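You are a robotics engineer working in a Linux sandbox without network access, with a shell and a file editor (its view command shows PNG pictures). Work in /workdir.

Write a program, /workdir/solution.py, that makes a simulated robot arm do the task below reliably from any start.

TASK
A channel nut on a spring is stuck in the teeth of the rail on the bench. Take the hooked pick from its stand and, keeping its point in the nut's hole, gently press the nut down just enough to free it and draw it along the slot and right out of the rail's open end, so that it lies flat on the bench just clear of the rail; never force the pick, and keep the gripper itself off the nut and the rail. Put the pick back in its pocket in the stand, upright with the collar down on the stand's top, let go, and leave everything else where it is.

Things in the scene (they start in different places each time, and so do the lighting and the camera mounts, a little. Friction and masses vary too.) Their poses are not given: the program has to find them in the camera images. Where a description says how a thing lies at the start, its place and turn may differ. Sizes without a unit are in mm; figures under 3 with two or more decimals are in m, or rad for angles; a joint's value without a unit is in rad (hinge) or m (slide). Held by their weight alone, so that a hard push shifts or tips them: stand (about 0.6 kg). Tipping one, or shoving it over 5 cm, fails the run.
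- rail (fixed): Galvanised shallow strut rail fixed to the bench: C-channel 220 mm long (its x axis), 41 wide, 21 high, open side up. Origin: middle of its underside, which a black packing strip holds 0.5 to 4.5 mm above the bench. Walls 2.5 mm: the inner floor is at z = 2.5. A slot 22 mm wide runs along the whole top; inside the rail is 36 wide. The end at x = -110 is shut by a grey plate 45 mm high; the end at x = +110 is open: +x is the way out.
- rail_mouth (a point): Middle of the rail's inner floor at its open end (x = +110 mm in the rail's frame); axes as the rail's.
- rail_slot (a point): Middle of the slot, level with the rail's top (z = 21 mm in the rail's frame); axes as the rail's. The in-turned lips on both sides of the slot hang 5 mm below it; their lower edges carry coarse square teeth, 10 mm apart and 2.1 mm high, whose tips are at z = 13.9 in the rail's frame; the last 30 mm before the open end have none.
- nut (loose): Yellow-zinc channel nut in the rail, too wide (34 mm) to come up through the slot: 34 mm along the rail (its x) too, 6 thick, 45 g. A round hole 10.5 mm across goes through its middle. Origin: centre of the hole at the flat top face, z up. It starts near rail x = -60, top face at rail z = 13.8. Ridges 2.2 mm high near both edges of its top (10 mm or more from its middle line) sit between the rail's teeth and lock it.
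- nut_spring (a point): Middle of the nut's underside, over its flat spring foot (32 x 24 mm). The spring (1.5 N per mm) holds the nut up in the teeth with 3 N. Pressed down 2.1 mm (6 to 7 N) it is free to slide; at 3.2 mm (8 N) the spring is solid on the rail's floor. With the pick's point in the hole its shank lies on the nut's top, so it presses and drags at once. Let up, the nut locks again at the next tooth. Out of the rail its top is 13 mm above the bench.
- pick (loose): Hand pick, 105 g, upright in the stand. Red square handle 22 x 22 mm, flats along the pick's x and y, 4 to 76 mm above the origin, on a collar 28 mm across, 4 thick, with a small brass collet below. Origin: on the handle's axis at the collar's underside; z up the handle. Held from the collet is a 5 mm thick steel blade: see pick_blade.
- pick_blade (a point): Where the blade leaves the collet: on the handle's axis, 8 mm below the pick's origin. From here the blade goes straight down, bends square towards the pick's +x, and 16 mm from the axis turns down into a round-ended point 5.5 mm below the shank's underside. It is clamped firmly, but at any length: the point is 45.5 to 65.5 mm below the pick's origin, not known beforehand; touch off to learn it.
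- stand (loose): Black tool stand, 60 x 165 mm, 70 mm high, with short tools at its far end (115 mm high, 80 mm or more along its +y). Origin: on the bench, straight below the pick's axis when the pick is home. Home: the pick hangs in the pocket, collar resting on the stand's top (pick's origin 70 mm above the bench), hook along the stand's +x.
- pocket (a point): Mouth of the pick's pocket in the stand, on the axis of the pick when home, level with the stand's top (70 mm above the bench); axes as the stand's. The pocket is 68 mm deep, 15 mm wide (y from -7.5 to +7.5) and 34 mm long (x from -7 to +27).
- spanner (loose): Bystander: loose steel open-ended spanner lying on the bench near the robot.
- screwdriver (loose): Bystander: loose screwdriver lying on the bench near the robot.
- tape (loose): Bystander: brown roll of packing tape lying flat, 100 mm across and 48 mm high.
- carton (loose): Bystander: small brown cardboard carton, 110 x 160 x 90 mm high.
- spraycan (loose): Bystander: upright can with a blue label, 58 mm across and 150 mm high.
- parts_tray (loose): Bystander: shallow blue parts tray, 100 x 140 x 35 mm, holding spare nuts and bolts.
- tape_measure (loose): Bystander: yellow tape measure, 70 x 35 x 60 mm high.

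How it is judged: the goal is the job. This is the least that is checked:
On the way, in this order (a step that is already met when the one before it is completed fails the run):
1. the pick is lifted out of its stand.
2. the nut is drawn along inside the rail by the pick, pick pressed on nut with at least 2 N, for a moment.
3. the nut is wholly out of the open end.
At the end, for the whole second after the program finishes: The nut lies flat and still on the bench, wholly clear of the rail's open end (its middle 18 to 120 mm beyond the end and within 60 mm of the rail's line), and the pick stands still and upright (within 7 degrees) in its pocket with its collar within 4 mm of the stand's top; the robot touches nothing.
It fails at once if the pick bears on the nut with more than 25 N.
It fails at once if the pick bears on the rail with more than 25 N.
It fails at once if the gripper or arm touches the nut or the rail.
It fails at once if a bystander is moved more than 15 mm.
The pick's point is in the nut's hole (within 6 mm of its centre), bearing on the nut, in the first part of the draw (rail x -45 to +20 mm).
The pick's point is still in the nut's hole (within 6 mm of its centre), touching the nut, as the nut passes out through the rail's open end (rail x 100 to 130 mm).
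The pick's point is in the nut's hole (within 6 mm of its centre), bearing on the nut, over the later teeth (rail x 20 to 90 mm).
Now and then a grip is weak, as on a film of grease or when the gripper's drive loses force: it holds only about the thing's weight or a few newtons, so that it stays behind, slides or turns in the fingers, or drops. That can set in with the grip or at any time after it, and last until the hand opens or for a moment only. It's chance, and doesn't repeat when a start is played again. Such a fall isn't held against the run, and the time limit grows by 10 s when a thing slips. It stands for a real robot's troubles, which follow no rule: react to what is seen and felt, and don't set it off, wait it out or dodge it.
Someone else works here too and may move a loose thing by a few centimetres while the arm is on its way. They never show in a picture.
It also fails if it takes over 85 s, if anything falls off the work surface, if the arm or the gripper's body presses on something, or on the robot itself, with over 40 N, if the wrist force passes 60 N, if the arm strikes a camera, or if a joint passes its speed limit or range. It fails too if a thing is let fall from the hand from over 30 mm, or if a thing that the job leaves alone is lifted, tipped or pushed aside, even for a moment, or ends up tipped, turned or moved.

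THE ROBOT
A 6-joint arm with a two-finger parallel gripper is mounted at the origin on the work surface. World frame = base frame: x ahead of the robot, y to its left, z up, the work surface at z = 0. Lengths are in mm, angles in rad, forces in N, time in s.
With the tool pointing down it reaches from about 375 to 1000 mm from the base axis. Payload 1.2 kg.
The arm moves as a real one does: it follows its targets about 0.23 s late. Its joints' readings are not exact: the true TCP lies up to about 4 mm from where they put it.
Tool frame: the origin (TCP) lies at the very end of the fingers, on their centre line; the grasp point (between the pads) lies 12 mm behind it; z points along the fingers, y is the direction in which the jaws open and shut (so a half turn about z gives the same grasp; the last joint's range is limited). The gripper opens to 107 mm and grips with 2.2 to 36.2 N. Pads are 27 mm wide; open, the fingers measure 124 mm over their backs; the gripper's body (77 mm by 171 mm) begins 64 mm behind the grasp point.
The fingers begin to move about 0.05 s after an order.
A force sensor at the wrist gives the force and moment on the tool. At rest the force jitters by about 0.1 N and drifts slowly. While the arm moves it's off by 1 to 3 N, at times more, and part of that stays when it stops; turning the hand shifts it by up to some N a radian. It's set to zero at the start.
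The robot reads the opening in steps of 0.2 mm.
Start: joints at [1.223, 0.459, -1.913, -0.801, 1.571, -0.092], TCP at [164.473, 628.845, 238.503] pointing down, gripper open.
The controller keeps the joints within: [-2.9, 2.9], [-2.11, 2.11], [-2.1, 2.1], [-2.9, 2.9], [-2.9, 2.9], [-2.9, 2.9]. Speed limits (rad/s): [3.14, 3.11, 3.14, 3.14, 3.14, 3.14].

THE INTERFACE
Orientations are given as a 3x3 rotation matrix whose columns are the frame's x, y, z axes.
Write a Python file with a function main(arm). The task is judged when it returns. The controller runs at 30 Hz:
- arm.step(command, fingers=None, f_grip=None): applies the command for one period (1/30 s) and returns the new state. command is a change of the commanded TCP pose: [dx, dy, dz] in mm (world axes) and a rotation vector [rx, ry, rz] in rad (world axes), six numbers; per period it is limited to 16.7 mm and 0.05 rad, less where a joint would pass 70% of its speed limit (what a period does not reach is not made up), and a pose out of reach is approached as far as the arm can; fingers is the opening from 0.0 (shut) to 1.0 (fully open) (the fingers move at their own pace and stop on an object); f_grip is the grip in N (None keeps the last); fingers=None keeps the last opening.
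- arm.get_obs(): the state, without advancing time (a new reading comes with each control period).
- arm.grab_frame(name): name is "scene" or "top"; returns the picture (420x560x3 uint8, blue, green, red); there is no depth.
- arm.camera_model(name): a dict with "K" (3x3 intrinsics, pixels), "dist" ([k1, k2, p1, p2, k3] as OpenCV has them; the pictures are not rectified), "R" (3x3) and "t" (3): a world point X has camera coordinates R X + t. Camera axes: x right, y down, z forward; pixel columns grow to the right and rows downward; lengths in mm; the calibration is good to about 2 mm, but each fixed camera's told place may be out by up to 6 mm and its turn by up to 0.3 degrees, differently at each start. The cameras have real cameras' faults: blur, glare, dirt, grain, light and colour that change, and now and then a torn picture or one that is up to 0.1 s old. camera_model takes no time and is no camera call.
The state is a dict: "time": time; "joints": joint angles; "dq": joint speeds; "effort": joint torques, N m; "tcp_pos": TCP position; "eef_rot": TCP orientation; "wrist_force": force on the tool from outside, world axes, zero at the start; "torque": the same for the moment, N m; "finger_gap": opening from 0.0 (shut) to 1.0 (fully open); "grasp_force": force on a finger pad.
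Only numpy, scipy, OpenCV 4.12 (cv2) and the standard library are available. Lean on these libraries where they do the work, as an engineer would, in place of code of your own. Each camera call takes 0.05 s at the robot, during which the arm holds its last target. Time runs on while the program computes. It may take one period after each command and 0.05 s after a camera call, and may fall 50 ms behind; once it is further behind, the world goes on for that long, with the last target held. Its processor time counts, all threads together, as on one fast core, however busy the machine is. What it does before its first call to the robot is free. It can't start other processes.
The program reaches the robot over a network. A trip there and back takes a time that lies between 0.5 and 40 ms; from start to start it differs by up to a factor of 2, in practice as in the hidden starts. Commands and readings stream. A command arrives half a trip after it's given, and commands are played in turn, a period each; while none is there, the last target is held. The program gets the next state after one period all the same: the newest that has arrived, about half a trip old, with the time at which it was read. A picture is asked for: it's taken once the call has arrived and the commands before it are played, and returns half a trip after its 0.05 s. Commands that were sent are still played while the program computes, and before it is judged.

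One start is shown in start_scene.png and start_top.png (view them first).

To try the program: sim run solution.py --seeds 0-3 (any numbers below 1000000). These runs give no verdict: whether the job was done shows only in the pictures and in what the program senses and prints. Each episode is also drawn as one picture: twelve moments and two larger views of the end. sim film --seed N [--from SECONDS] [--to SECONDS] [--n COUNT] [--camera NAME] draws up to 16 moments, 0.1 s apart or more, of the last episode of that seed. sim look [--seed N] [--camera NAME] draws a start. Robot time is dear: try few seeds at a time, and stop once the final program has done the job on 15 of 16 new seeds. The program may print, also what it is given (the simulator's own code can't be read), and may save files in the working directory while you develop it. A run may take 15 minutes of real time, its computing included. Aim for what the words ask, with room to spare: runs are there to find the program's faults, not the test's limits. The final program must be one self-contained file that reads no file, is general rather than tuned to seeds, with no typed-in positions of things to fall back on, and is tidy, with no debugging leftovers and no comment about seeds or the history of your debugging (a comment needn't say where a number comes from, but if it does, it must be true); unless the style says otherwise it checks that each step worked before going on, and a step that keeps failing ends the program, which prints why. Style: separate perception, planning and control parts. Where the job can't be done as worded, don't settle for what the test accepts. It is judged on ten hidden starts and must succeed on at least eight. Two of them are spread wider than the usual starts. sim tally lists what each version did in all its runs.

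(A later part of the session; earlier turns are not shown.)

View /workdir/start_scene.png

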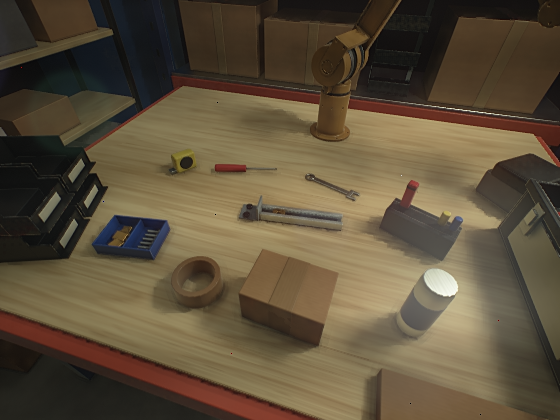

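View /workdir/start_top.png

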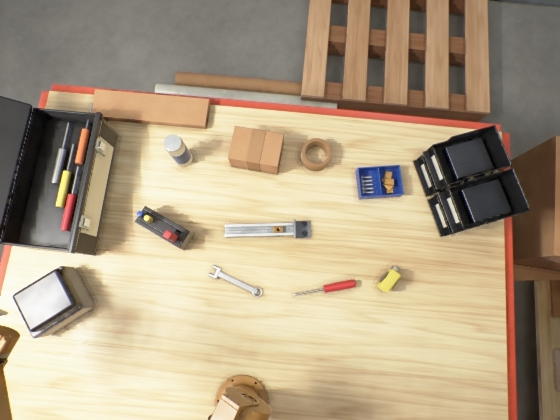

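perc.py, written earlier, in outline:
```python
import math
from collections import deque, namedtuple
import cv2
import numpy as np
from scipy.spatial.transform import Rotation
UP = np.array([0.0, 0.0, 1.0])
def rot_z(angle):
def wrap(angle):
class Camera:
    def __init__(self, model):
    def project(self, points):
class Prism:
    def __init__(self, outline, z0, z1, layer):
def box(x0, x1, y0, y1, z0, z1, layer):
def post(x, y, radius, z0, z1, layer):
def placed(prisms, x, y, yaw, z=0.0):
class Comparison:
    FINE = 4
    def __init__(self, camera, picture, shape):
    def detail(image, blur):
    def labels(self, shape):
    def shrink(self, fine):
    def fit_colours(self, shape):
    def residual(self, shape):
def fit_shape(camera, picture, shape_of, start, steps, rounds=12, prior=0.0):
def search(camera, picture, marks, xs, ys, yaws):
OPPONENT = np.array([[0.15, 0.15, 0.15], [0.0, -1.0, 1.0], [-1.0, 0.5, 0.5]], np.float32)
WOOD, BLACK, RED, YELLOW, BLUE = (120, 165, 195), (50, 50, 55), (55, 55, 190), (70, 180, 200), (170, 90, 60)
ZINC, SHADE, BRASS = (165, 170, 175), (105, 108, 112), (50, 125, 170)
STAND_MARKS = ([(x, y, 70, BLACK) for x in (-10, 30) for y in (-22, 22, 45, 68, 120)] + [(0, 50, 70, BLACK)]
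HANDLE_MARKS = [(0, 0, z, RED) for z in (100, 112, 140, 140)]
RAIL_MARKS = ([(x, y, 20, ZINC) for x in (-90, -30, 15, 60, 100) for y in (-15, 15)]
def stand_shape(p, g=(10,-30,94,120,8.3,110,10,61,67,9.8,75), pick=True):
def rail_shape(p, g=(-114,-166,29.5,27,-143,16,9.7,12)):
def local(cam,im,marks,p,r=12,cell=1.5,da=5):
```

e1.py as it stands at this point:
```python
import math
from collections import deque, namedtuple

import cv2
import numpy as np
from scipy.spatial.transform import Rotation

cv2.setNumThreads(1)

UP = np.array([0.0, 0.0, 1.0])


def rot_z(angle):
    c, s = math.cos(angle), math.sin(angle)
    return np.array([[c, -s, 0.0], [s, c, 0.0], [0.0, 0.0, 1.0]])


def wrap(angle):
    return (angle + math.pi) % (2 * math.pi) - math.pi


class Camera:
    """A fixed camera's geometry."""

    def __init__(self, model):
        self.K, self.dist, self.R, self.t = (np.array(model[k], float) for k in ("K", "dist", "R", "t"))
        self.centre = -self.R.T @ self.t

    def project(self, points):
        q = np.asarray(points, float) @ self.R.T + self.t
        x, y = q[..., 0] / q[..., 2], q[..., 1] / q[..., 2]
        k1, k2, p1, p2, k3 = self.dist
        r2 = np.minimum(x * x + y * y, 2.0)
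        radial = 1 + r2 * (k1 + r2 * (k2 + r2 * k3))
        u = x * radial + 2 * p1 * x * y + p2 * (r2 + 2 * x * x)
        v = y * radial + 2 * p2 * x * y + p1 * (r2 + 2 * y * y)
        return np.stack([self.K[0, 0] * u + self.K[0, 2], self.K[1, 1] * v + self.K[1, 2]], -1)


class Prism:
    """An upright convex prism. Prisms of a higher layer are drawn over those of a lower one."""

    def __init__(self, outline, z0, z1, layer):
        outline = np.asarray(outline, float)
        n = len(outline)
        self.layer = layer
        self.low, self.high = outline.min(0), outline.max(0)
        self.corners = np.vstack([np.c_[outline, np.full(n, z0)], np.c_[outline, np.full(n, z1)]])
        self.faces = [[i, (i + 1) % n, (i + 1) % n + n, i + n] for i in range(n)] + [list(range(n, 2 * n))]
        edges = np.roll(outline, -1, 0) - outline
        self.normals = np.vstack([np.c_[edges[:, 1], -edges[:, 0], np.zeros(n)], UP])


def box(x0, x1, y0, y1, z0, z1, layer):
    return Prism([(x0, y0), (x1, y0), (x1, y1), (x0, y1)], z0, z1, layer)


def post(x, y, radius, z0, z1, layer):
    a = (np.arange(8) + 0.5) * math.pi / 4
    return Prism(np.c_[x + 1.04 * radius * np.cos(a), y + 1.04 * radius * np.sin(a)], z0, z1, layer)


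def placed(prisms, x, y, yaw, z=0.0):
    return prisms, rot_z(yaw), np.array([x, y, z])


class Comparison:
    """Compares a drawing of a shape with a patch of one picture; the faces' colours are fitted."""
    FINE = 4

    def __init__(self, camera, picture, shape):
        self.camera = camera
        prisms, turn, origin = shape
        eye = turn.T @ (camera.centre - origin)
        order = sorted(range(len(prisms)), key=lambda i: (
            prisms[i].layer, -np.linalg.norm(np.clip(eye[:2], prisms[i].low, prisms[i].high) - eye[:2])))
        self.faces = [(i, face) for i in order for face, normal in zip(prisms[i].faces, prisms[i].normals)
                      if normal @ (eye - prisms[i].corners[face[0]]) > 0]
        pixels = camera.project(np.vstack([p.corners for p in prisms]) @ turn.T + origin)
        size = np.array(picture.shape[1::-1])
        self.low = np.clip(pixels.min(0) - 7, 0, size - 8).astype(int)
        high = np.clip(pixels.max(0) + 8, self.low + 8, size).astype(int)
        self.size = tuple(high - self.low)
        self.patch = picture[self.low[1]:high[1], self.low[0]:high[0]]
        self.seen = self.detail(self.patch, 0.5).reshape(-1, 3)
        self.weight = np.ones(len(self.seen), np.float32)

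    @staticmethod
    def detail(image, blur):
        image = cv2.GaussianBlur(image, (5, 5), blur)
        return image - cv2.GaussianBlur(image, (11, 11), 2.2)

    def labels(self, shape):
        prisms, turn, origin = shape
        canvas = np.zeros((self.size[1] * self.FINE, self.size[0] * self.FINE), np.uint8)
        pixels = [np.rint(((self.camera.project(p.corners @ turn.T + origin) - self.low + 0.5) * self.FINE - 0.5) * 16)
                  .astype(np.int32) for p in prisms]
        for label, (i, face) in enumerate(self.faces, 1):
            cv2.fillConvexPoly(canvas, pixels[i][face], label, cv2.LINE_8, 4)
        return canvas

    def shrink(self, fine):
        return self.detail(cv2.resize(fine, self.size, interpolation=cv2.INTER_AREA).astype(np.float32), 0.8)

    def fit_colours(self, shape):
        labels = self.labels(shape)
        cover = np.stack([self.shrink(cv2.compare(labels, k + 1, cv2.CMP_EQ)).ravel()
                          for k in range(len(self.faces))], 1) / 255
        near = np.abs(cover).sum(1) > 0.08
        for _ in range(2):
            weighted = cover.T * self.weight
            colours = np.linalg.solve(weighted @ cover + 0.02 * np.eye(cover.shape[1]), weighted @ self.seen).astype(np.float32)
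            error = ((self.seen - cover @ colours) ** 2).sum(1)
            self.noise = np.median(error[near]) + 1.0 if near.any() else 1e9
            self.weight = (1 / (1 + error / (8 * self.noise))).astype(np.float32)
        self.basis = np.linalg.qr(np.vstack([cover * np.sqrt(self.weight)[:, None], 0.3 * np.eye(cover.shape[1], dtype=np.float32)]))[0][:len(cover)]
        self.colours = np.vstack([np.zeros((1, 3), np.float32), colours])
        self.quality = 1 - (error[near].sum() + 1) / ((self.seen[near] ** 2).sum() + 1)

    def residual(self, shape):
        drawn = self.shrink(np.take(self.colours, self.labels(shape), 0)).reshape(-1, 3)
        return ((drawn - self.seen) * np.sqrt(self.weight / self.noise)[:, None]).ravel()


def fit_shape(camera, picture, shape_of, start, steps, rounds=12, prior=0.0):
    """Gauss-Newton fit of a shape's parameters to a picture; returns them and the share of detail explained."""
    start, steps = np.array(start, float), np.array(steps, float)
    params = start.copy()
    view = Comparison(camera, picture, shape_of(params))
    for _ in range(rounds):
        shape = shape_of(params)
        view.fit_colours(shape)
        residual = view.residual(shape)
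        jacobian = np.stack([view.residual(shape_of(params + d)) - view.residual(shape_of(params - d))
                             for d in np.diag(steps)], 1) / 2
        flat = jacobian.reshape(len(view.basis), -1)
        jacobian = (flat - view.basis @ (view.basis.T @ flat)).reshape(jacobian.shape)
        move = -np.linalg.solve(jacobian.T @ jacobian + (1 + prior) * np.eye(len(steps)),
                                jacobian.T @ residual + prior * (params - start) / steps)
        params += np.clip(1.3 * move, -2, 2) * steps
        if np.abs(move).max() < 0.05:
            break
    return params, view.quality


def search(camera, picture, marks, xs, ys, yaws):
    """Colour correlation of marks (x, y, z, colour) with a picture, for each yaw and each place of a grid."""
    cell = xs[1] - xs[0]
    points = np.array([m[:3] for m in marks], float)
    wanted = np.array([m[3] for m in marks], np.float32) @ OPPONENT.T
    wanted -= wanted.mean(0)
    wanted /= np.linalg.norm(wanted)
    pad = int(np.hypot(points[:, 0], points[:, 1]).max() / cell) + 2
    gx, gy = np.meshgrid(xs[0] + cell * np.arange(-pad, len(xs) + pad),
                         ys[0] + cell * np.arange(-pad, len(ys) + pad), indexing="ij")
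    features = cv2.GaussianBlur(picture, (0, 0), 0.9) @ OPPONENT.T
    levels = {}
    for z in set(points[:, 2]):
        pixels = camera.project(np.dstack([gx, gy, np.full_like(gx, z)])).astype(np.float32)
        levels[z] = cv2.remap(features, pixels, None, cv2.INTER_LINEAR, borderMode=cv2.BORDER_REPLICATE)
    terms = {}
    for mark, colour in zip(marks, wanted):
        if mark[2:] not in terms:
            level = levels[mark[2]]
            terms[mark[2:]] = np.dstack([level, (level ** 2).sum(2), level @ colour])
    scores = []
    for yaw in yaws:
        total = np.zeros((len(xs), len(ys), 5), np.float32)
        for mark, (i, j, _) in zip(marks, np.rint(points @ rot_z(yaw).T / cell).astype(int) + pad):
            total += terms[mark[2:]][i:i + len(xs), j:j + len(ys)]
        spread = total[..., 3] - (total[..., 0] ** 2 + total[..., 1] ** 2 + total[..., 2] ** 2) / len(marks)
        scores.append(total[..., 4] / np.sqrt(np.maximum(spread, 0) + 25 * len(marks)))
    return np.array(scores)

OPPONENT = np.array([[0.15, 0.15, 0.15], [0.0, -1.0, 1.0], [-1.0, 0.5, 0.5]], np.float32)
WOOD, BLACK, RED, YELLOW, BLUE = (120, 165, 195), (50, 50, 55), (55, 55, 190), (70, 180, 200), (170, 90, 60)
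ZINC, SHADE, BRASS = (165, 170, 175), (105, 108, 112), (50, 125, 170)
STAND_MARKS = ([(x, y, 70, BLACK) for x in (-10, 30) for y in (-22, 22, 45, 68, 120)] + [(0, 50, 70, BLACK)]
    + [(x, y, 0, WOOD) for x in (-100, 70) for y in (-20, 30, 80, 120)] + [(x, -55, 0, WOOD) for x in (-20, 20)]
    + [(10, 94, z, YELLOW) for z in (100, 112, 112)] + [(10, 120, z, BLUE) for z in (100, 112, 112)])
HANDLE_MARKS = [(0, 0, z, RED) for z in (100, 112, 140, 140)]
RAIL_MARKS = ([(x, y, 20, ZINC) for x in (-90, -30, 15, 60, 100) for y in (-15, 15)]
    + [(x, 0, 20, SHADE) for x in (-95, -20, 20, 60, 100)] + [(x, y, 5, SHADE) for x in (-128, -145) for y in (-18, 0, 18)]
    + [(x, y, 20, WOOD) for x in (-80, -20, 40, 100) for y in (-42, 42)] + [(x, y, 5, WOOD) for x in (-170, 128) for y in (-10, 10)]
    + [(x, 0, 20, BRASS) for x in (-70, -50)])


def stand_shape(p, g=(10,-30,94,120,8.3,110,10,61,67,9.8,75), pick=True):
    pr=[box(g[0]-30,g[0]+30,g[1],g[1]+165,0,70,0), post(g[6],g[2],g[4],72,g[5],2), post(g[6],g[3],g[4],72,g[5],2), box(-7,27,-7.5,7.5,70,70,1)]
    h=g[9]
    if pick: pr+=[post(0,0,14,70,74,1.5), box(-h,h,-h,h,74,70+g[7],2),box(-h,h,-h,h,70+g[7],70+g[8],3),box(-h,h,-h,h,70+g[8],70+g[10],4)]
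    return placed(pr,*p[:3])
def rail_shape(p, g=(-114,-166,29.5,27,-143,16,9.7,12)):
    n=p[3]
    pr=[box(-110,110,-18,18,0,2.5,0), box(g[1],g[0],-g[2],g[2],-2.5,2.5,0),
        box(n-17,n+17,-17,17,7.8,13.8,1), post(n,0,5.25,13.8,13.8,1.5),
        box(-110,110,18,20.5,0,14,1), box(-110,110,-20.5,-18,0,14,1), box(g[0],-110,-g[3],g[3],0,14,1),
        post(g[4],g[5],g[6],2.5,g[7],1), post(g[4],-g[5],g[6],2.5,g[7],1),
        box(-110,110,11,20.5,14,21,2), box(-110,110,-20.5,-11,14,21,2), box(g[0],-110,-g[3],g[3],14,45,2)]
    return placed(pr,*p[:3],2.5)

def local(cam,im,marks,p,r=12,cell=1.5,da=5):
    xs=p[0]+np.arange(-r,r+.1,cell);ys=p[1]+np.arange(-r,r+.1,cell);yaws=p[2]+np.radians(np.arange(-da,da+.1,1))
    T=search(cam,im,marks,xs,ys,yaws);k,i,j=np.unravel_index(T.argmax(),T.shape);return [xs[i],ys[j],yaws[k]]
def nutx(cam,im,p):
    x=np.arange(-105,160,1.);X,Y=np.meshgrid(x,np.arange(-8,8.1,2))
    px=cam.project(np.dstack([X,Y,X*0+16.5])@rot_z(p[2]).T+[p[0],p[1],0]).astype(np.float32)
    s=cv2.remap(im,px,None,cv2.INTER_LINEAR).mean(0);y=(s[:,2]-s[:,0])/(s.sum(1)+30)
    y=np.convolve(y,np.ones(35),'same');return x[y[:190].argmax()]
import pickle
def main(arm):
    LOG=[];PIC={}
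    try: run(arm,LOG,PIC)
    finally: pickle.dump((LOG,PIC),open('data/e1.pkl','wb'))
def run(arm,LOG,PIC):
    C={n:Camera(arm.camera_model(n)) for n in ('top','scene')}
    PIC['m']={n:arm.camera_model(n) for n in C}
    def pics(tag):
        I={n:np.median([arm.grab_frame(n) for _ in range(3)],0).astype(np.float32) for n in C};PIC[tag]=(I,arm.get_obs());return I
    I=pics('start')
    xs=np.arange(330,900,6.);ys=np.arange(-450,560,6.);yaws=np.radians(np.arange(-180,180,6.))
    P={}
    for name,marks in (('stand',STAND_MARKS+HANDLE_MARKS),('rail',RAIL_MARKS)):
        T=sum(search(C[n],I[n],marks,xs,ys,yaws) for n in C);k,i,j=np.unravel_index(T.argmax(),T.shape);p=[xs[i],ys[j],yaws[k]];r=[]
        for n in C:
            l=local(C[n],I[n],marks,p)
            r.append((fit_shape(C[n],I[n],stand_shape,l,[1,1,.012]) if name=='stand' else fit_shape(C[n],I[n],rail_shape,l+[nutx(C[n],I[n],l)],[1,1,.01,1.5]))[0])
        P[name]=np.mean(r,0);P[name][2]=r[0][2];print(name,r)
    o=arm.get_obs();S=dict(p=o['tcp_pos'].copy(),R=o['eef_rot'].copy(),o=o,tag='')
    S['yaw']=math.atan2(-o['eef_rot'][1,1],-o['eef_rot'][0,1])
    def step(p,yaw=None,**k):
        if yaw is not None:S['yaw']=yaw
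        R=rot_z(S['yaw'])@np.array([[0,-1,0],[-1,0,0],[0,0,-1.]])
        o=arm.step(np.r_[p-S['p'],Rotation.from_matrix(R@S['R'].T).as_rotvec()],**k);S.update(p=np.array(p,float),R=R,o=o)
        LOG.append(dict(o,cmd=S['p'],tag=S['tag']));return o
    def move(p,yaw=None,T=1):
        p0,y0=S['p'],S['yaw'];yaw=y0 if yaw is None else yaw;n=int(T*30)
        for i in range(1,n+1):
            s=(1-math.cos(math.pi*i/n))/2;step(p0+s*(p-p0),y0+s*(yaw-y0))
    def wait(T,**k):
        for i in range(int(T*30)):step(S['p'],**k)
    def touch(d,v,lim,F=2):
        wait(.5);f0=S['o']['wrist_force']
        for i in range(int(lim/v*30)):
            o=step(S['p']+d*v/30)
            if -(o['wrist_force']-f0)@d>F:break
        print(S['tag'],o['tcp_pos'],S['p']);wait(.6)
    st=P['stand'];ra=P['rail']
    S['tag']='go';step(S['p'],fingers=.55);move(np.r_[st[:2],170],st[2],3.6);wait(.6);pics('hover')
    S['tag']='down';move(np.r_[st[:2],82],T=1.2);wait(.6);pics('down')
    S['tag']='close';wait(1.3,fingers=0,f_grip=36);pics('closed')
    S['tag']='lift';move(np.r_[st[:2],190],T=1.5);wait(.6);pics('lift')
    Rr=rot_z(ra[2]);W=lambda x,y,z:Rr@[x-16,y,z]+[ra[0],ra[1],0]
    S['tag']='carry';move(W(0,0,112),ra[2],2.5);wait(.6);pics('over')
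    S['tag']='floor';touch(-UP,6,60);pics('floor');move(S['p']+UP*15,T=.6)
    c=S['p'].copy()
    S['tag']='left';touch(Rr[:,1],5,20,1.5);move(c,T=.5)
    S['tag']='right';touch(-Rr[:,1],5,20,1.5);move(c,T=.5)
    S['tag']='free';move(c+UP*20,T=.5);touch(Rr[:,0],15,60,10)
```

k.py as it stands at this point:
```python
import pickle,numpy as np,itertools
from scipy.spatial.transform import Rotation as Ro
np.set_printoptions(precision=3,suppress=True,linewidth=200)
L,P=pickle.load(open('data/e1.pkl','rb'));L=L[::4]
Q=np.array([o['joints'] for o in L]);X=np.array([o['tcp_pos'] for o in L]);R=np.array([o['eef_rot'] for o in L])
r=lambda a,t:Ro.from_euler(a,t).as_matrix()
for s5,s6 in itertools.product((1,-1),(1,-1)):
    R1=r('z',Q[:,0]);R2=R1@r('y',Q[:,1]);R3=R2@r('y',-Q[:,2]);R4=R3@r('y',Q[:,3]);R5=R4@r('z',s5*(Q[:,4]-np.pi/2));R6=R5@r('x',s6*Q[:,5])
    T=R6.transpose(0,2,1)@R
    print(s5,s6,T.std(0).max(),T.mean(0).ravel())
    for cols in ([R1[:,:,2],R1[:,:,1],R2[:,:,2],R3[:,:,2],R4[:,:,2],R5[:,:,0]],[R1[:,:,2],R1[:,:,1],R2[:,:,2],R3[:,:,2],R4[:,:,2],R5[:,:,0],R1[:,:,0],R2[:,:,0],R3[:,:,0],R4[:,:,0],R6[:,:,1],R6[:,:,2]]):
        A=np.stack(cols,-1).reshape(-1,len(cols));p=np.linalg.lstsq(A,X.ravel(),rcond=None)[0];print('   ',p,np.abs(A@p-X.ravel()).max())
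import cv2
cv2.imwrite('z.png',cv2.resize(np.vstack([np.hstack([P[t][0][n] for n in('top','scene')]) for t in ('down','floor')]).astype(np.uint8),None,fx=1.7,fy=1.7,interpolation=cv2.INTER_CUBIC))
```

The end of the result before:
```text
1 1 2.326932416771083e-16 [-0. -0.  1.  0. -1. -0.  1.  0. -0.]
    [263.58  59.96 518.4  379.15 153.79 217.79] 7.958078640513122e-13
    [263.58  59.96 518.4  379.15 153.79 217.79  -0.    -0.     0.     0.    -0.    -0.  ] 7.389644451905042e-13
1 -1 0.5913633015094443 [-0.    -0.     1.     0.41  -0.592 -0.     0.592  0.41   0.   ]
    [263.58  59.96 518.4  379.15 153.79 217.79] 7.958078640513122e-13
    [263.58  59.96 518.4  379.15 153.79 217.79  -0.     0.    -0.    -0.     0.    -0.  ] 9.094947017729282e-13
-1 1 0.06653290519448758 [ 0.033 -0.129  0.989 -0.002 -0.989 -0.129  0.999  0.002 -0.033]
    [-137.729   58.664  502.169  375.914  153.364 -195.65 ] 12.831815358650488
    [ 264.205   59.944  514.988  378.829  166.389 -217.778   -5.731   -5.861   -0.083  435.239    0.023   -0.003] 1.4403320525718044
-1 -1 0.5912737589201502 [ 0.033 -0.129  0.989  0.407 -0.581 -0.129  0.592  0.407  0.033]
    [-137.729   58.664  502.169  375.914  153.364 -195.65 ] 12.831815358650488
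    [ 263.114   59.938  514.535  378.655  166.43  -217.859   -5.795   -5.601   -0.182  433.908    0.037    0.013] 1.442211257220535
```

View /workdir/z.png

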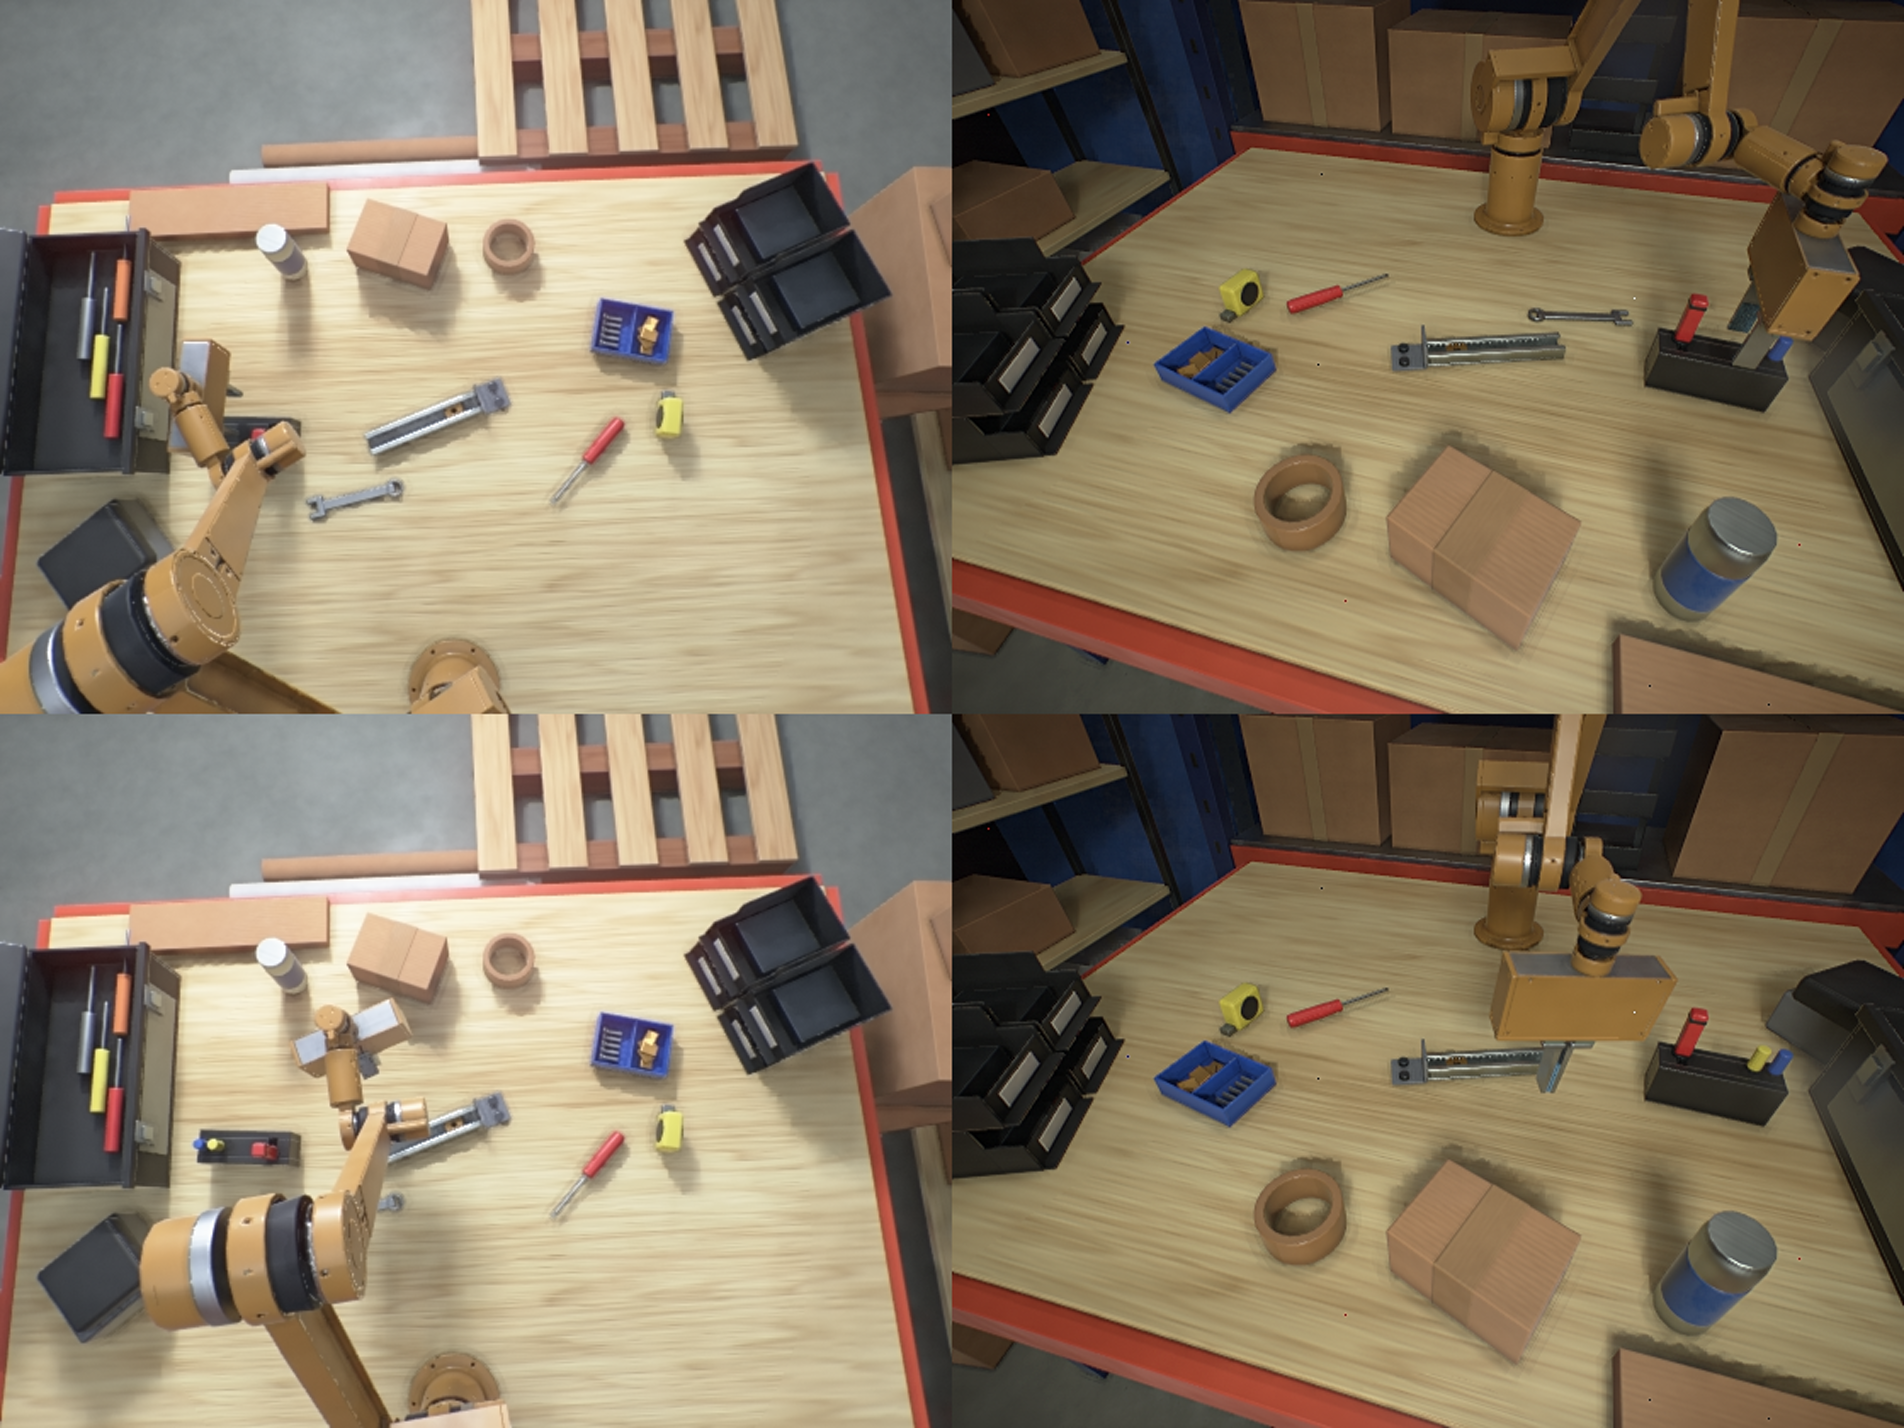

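```bash
cd /workdir; cat > kin.py <<'E'

SHOULDER, SIDESTEP, UPPER_ARM, FOREARM, WRIST_LINK, HAND = 263.58, 59.96, 518.4, 379.15, 153.79, 217.79
JOINT_RANGE = np.array([2.9, 2.11, 2.1, 2.9, 2.9, 2.9])
OUTWARD, INWARD = 1, -1
RATE = 30

def forward(joints):
    """TCP positions and orientations for rows of joint angles."""
    q = np.atleast_2d(joints).T
    base, upper, fore, link = (Rotation.from_euler("ZY", np.c_[q[0], pitch])
                               for pitch in (0 * q[0], q[1], q[1] - q[2], q[1] - q[2] + q[3]))
    hand = link * Rotation.from_euler("ZX", np.c_[q[4] - math.pi / 2, q[5]])
    position = (base.apply([0, SIDESTEP, SHOULDER]) + upper.apply(UPPER_ARM * UP) + fore.apply(FOREARM * UP)
                + link.apply(WRIST_LINK * UP) + hand.apply([HAND, 0, 0]))
    return position, hand.as_matrix() @ np.array([[0, 0, 1], [0, -1, 0], [1, 0, 0]])


def inverse(position, jaw_yaw, wrist):
    """Joint angles with the tool pointing down (NaN where the arm is too short)."""
    x, y, z = position
    radius = math.hypot(x, y)
    q1 = math.atan2(y, x) - math.asin(SIDESTEP / radius)
    out, up = math.sqrt(radius ** 2 - SIDESTEP ** 2) - wrist * WRIST_LINK, z + HAND - SHOULDER
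    cosine = (out ** 2 + up ** 2 - UPPER_ARM ** 2 - FOREARM ** 2) / (2 * UPPER_ARM * FOREARM)
    if abs(cosine) > 0.98:
        return np.full(6, np.nan)
    bend = math.acos(cosine)
    q2 = math.atan2(out, up) - math.atan2(FOREARM * math.sin(bend), UPPER_ARM + FOREARM * cosine)
    quarter = wrist * math.pi / 2
    return np.array([q1, q2, -bend, math.pi - quarter - q2 - bend, quarter, wrap(q1 - quarter - jaw_yaw)])


def timed(lengths, ramp):
    """Path fractions, one a period, for a path whose stretches take `lengths` seconds at full speed."""
    clock = np.r_[0, np.cumsum(lengths)]
    window = np.hanning(max(int(ramp * RATE), 1) + 2)[1:-1]
    progress = np.cumsum(np.convolve(np.ones(int(clock[-1] * RATE) + 1), window))
    return np.interp(progress / progress[-1] * clock[-1], clock, np.linspace(0, 1, len(clock)))


def plan_travel(start, goal):
    flip = start[4] * goal[4] < 0
    radius = 640 if flip or start[4] > 0 else min(np.hypot(*forward((start + goal) / 2)[0][0, :2]), 580)
    middle = inverse([radius, 0, 320 if flip else 245], 0, OUTWARD if flip else np.sign(start[4]))
    middle[3] += flip * math.pi / 2
    middle[5] = (start[5] + goal[5]) / 2
    even = [0, 4] if flip else [0, 4, 5]

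    def path(s):
        s = s[:, None]
        joints = middle + (np.where(s < 0.5, start, goal) - middle) * (2 * s - 1) ** 2
        joints[:, even] = (start + s * (goal - start))[:, even]
        return joints

    joints = path(np.linspace(0, 1, 101))
    positions, turns = forward(joints)
    angles = Rotation.from_matrix(turns[1:] @ turns[:-1].transpose(0, 2, 1)).magnitude()
    seconds = np.max([np.linalg.norm(np.diff(positions, axis=0), axis=1) / 420, angles / 1.42,
                      np.abs(np.diff(joints, axis=0)).max(1) / 1.8], 0)
    return path(timed(seconds, 0.5))
E
cat > t2.py <<'E'
from perc import *
exec(open('kin.py').read())
np.set_printoptions(precision=2,suppress=True,linewidth=200)
for w in(1,-1):
    q=inverse([600,200,100],.3,w);p,R=forward(q);print(q,p,R[0][:,1],R[0][:,2])
    for z in (55,80,110,165):
        ok=[r for r in range(300,1100,2) if (np.abs(inverse([r,0,z],0,w))<JOINT_RANGE-.02).all()];print(w,z,ok[0],ok[-1])
q0=np.array([1.223,0.459,-1.913,-0.801,1.571,-0.092])
J=plan_travel(q0,inverse([440,308,175],-.07,-1));p,R=forward(J);print(len(J)/30)
for i in range(0,len(J),8):print(J[i],p[i],R[i][:,2])
E
python3 t2.py
python3 - <<'E'
s=open('/workdir/e1.py').read()
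s=s.replace("import pickle\n",open('/workdir/kin.py').read()+"\nimport pickle\n")
s=s.replace("math.atan2(-o['eef_rot'][1,1],-o['eef_rot'][0,1])","math.atan2(o['eef_rot'][1,1],o['eef_rot'][0,1]);DN=np.array([[0,1,0],[1,0,0],[0,0,-1.]]);S['R']=rot_z(S['yaw'])@DN")
s=s.replace("def step(p,yaw=None,**k)","def step(p,yaw=None,R=None,**k)").replace("R=rot_z(S['yaw'])@np.array([[0,-1,0],[-1,0,0],[0,0,-1.]])","R=rot_z(S['yaw'])@DN if R is None else R")
s=s.replace("    def wait(","""    def travel(p,yaw):
        g=inverse(p,yaw,-1);J=plan_travel(inverse(S['p'],S['yaw'],np.sign(S['o']['joints'][4])),g)
        for a,b in zip(*forward(J)):step(a,R=b)
        S['yaw']=yaw;wait(.7);print(g,S['o']['joints'],p,S['o']['tcp_pos']);assert np.abs(g-S['o']['joints']).max()<.02
    def wait(""")
s=s.replace("move(np.r_[st[:2],170],st[2],3.6);wait(.6)","travel(np.r_[st[:2],175],st[2])").replace("move(W(0,0,112),ra[2],2.5);wait(.6)","travel(W(0,0,150),ra[2]);pics('high');move(W(0,0,108))")
open('/workdir/e2.py','w').write(s)
E
```

```text
[ 0.23  0.68 -2.06 -1.17  1.57 -1.64] [[600. 200. 100.]] [0.96 0.3  0.  ] [ 0.  0. -1.]
1 55 628 1048
1 80 626 1048
1 110 624 1046
1 165 612 1040
[ 0.23  1.08 -1.02  2.61 -1.57  1.5 ] [[600. 200. 100.]] [0.96 0.3  0.  ] [ 0. -0. -1.]
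-1 55 322 722
-1 80 322 716
-1 110 318 706
-1 165 308 684
3.466666666666667
[ 1.22  0.46 -1.91 -0.8   1.57 -0.09] [164.21 628.91 238.18] [-0. -0. -1.]
[ 1.21  0.45 -1.91 -0.71  1.53 -0.03] [172.32 606.5  230.63] [ 0.01 -0.09 -1.  ]
[ 1.18  0.43 -1.9  -0.41  1.38  0.16] [196.41 528.38 220.2 ] [ 0.04 -0.38 -0.92]
[ 1.14  0.41 -1.88 -0.07  1.2   0.37] [222.38 437.42 234.76] [ 0.09 -0.66 -0.74]
[ 1.08  0.38 -1.87  0.3   0.97  0.6 ] [255.73 347.69 278.38] [ 0.18 -0.87 -0.46]
[ 1.01  0.36 -1.85  0.68  0.64  0.84] [311.   276.78 342.53] [ 0.37 -0.92 -0.15]
[ 0.9   0.34 -1.84  0.94  0.18  1.01] [398.61 255.81 382.14] [ 0.66 -0.75 -0.  ]
[ 0.79  0.35 -1.82  1.02 -0.3   1.06] [489.83 285.37 377.2 ] [ 0.89 -0.46 -0.02]
[ 0.69  0.44 -1.74  1.3  -0.73  1.27] [541.47 316.35 321.71] [ 0.96 -0.17 -0.22]
[ 0.62  0.55 -1.64  1.64 -1.03  1.51] [540.73 324.83 250.43] [ 0.84 -0.03 -0.54]
[ 0.57  0.65 -1.54  1.95 -1.25  1.73] [512.35 320.18 200.31] [ 0.6   0.02 -0.8 ]
[ 0.53  0.74 -1.46  2.24 -1.42  1.94] [475.05 312.74 176.27] [ 0.31  0.01 -0.95]
[ 0.5   0.81 -1.39  2.47 -1.55  2.11] [444.73 308.41 173.95] [ 0.05  0.   -1.  ]
```

```bash
cd /workdir; ls e2.py && sim run e2.py --seeds 1
```

```text
e2.py
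seed 1: ran (40.28 s, 1.21 s of it while the program computed)
  peaks (forces smoothed over 0.04 s; joint_speed as a share of its limit): {'wrist_N': 7.96, 'joint_speed': 0.57}
  printed:
    stand [array([ 4.36147546e+02,  3.13243027e+02, -6.65231501e-02]), array([ 4.45334918e+02,  3.02979969e+02, -4.84825632e-02])]
    rail [array([461.82873773,  48.38108189,   1.91371109, -59.80379821]), array([470.4909979 ,  39.39181776,   1.91295087, -58.7428558 ])]
    [ 0.49837344  0.82571214 -1.3715258   2.51515103 -1.57079633  2.13569291] [ 0.49892331  0.8250569  -1.37028935  2.51659681 -1.57072898  2.1360429 ] [440.74123222 308.11149766 175.        ] [440.83049388 308.47809207 175.76248684]
    [-0.06622562  0.76086642 -1.60709427  2.34442829 -1.57079633 -0.40914038] [-0.06519422  0.75990019 -1.60618005  2.34607757 -1.5706867  -0.40820851] [471.53960506  28.8179918  150.        ] [471.70465298  29.26766188 150.80833112]
    floor [471.55609251  29.14263954  64.10495034] [471.53960506  28.8179918   62.        ]
    left [461.54743708  25.51339245  77.62517663] [460.08129844  24.72714994  77.        ]
    right [478.1959162   31.55105251  77.66196469] [479.38776028  31.61993828  77.        ]
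    free [452.52654585  82.590567    97.63822374] [451.36559039  85.32470939  97.        ]
seed 1 drawn, picture: /workdir/pics/film_14_1.png
1 run
```

```bash
cd /workdir; cat > plot.py <<'E'
import pickle,numpy as np,cv2,sys
def plot(L,t0,t1,yaw=0,out='p.png'):
    L=[o for o in L if t0<=o['time']<=t1];t=np.array([o['time'] for o in L]);c,s=np.cos(yaw),np.sin(yaw);R=np.array([[c,-s,0],[s,c,0],[0,0,1]])
    g=lambda k:np.array([o[k] for o in L])
    z=np.c_[g('cmd')[:,2],g('tcp_pos')[:,2]]
    P=[('F',(g('wrist_force')-L[0]['wrist_force'])@R),('M',(g('torque')-L[0]['torque'])@R),('pos-cmd',((g('tcp_pos')-g('cmd'))@R).clip(-8,8)),('z cmd,meas',z.clip(0,z.min()+16)),('y',((g('tcp_pos')-L[0]['tcp_pos'])@R)[:,1:2].clip(-15,15)),('gap,grip',np.c_[g('finger_gap')*107,g('grasp_force')])]
    W,H=1700,230;im=np.full((H*len(P),W+60,3),255,np.uint8);X=60+(t-t[0])/(t[-1]-t[0])*(W-5)
    for k,(n,v) in enumerate(P):
        lo,hi=v.min(),v.max()+1e-6;Y=lambda a:k*H+H-12-(a-lo)/(hi-lo)*(H-30)
        st=min([m*10.**e for e in range(-3,3) for m in(1,2,5) if m*10.**e>(hi-lo)/9])
        for a in np.arange(np.ceil(lo/st)*st,hi,st):cv2.line(im,(60,int(Y(a))),(W+60,int(Y(a))),(225,)*3);cv2.putText(im,'%.3g'%round(a,4),(2,int(Y(a))+4),0,.4,0)
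        for a in range(int(t[0])+1,int(t[-1])+1):x=int(np.interp(a,t,X));cv2.line(im,(x,k*H+15),(x,k*H+H-10),(225,)*3);cv2.putText(im,str(a),(x,k*H+H-1),0,.35,0)
        for j in range(v.shape[1]):cv2.polylines(im,[np.c_[X,Y(v[:,j])].astype(np.int32)],False,[(0,0,255),(0,150,0),(255,0,0)][j],1,cv2.LINE_AA)
        cv2.putText(im,n,(62,k*H+26),0,.5,0)
    for i in range(len(L)):
        if i==0 or L[i]['tag']!=L[i-1]['tag']:cv2.putText(im,L[i]['tag'],(int(X[i]),10),0,.4,0)
    cv2.imwrite(out,im)
E
python3 -c "
from plot import *
L,P=pickle.load(open('data/e1.pkl','rb'));plot(L,5,40,1.913)
a=[cv2.resize(P[t][0]['scene'][90:270,380:540],None,fx=3,fy=3,interpolation=cv2.INTER_CUBIC) for t in ('hover','down','closed','lift')]
b=[cv2.resize(P[t][0]['scene'][70:250,230:390],None,fx=3,fy=3,interpolation=cv2.INTER_CUBIC) for t in ('high','over','floor','floor')]
c=[cv2.resize(P[t][0][n],(480,360)) for t,n in (('hover','top'),('hover','scene'),('over','top'),('over','scene'))]
cv2.imwrite('z.png',np.vstack([np.hstack(a)*1.4,np.hstack(b)*1.4,np.hstack(c)]).clip(0,255).astype(np.uint8))
"; cp data/e1.pkl data/e2.pkl
```

View /workdir/z.png

View /workdir/p.png

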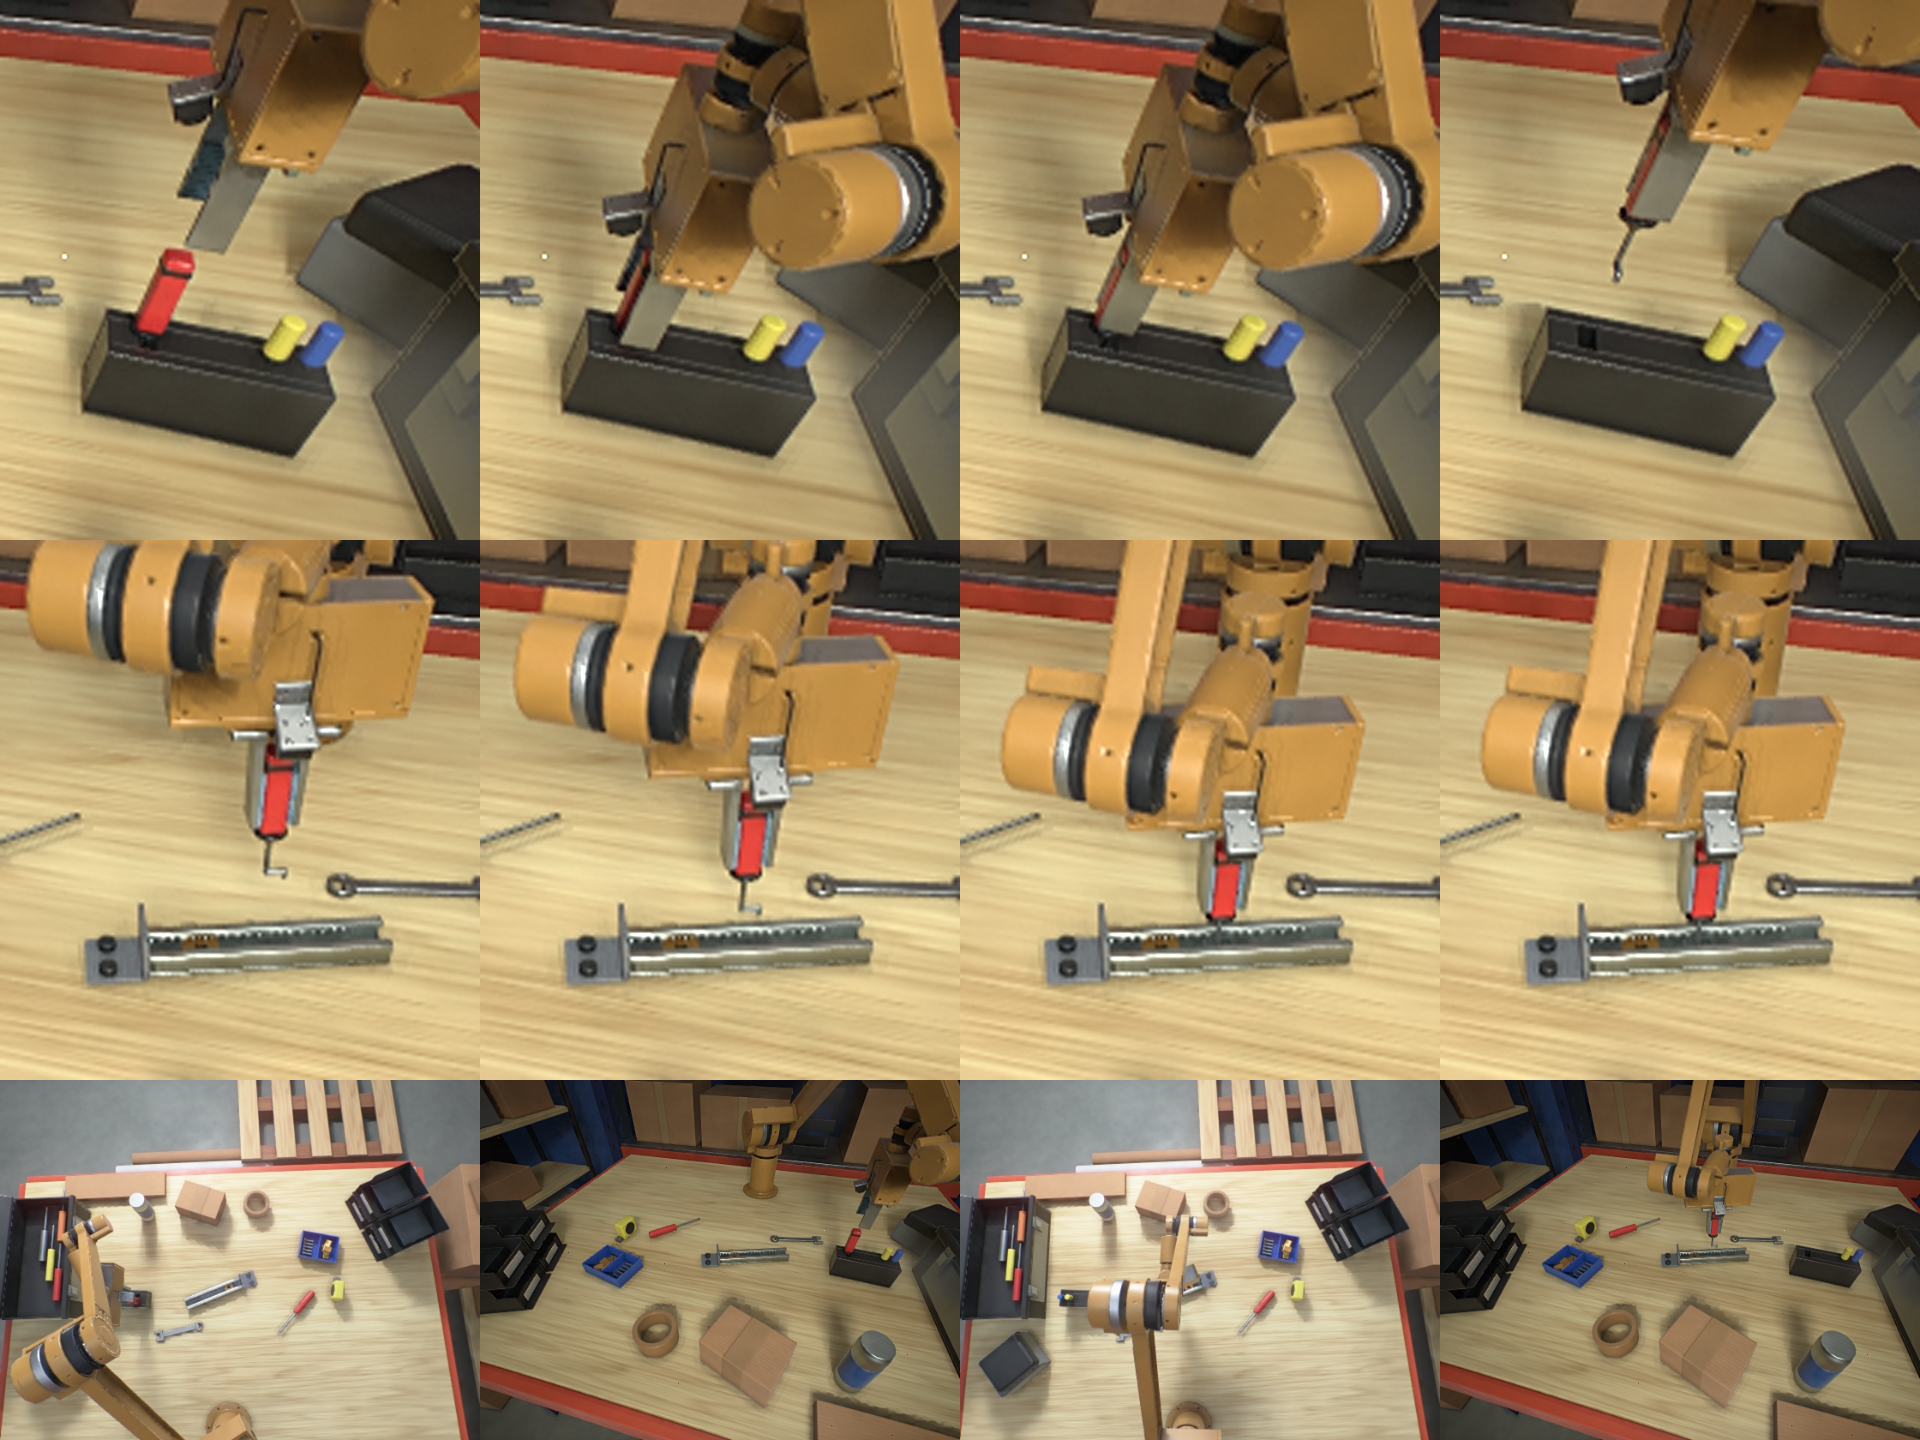

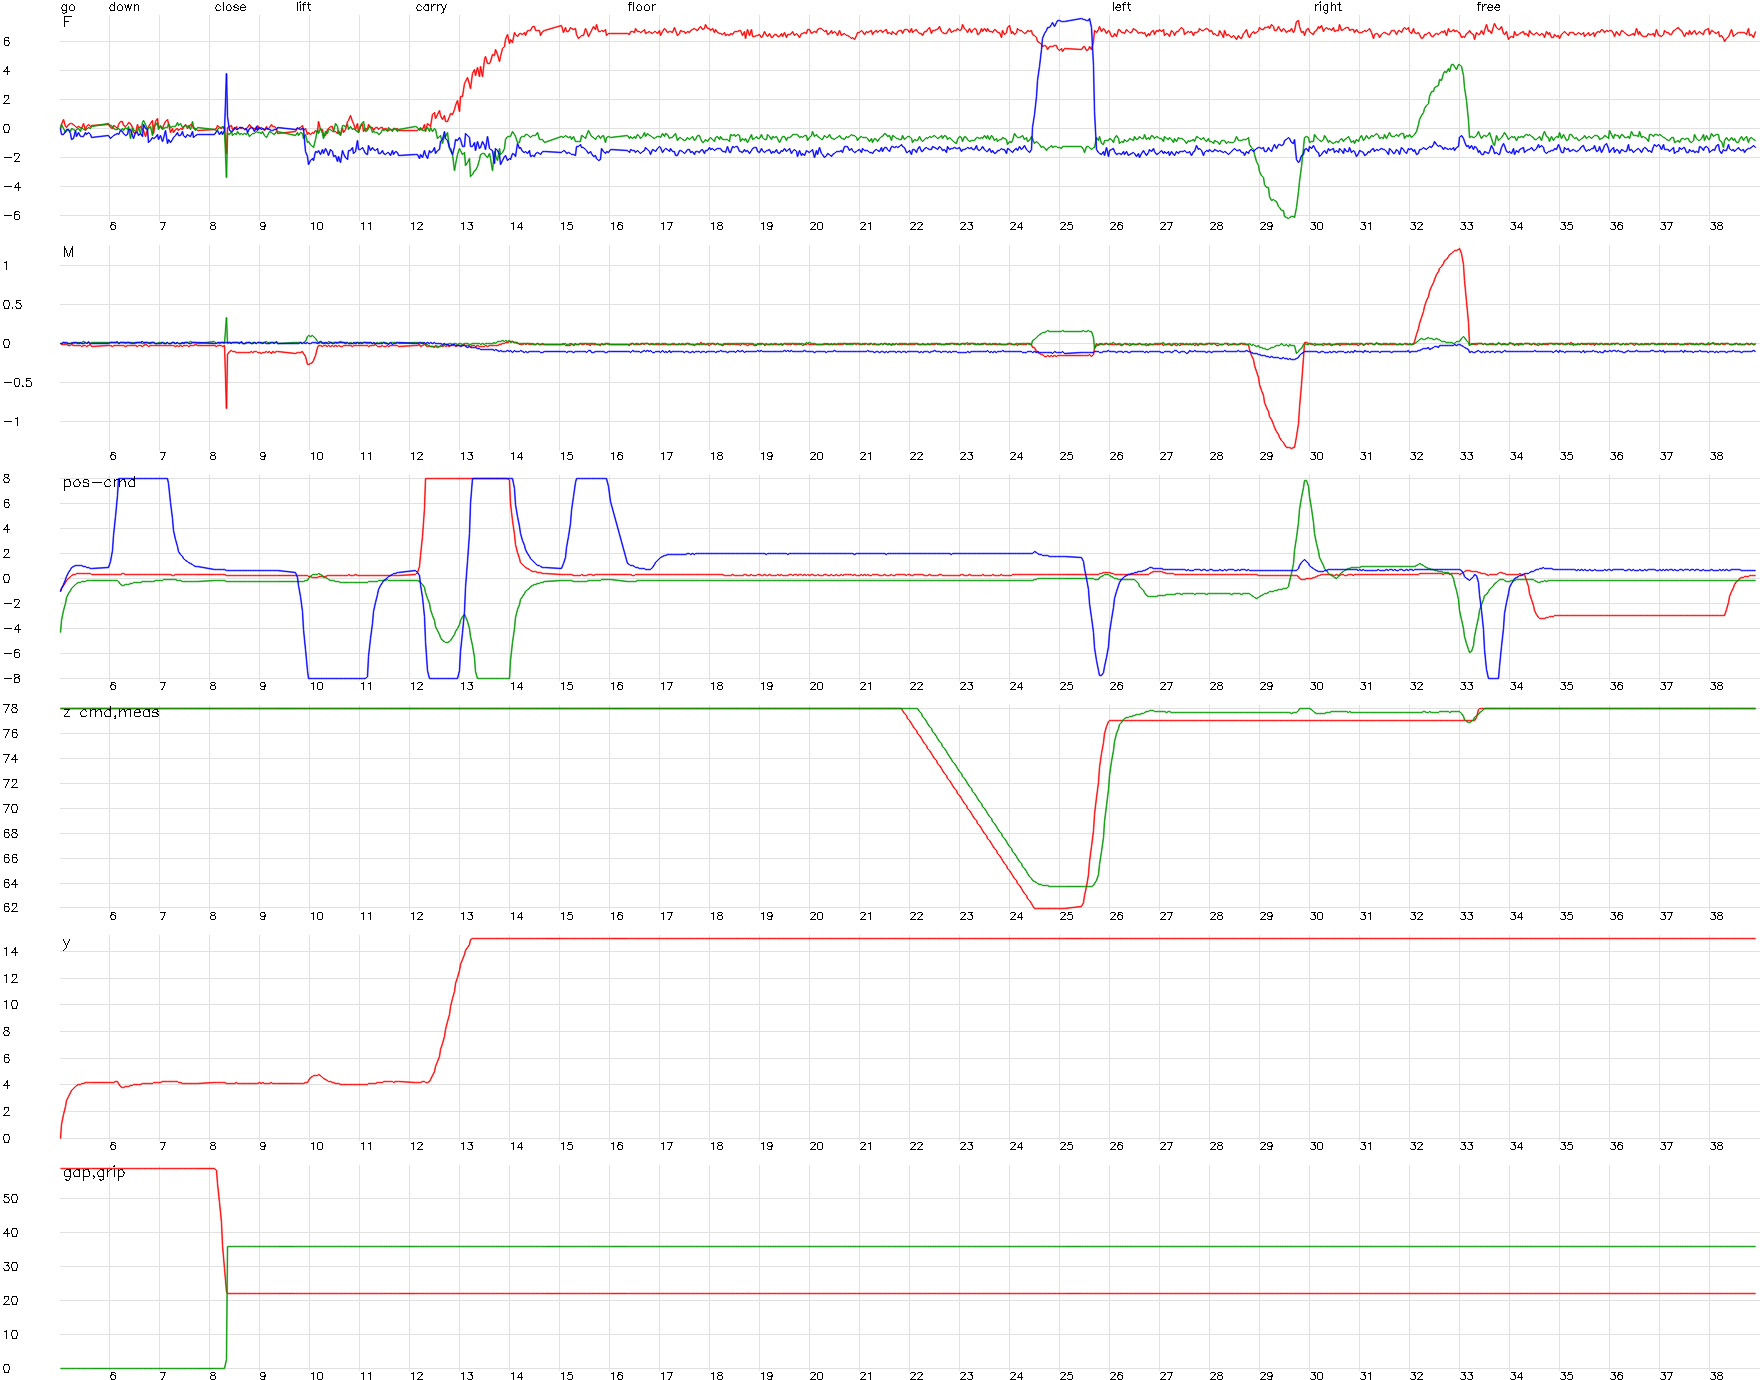

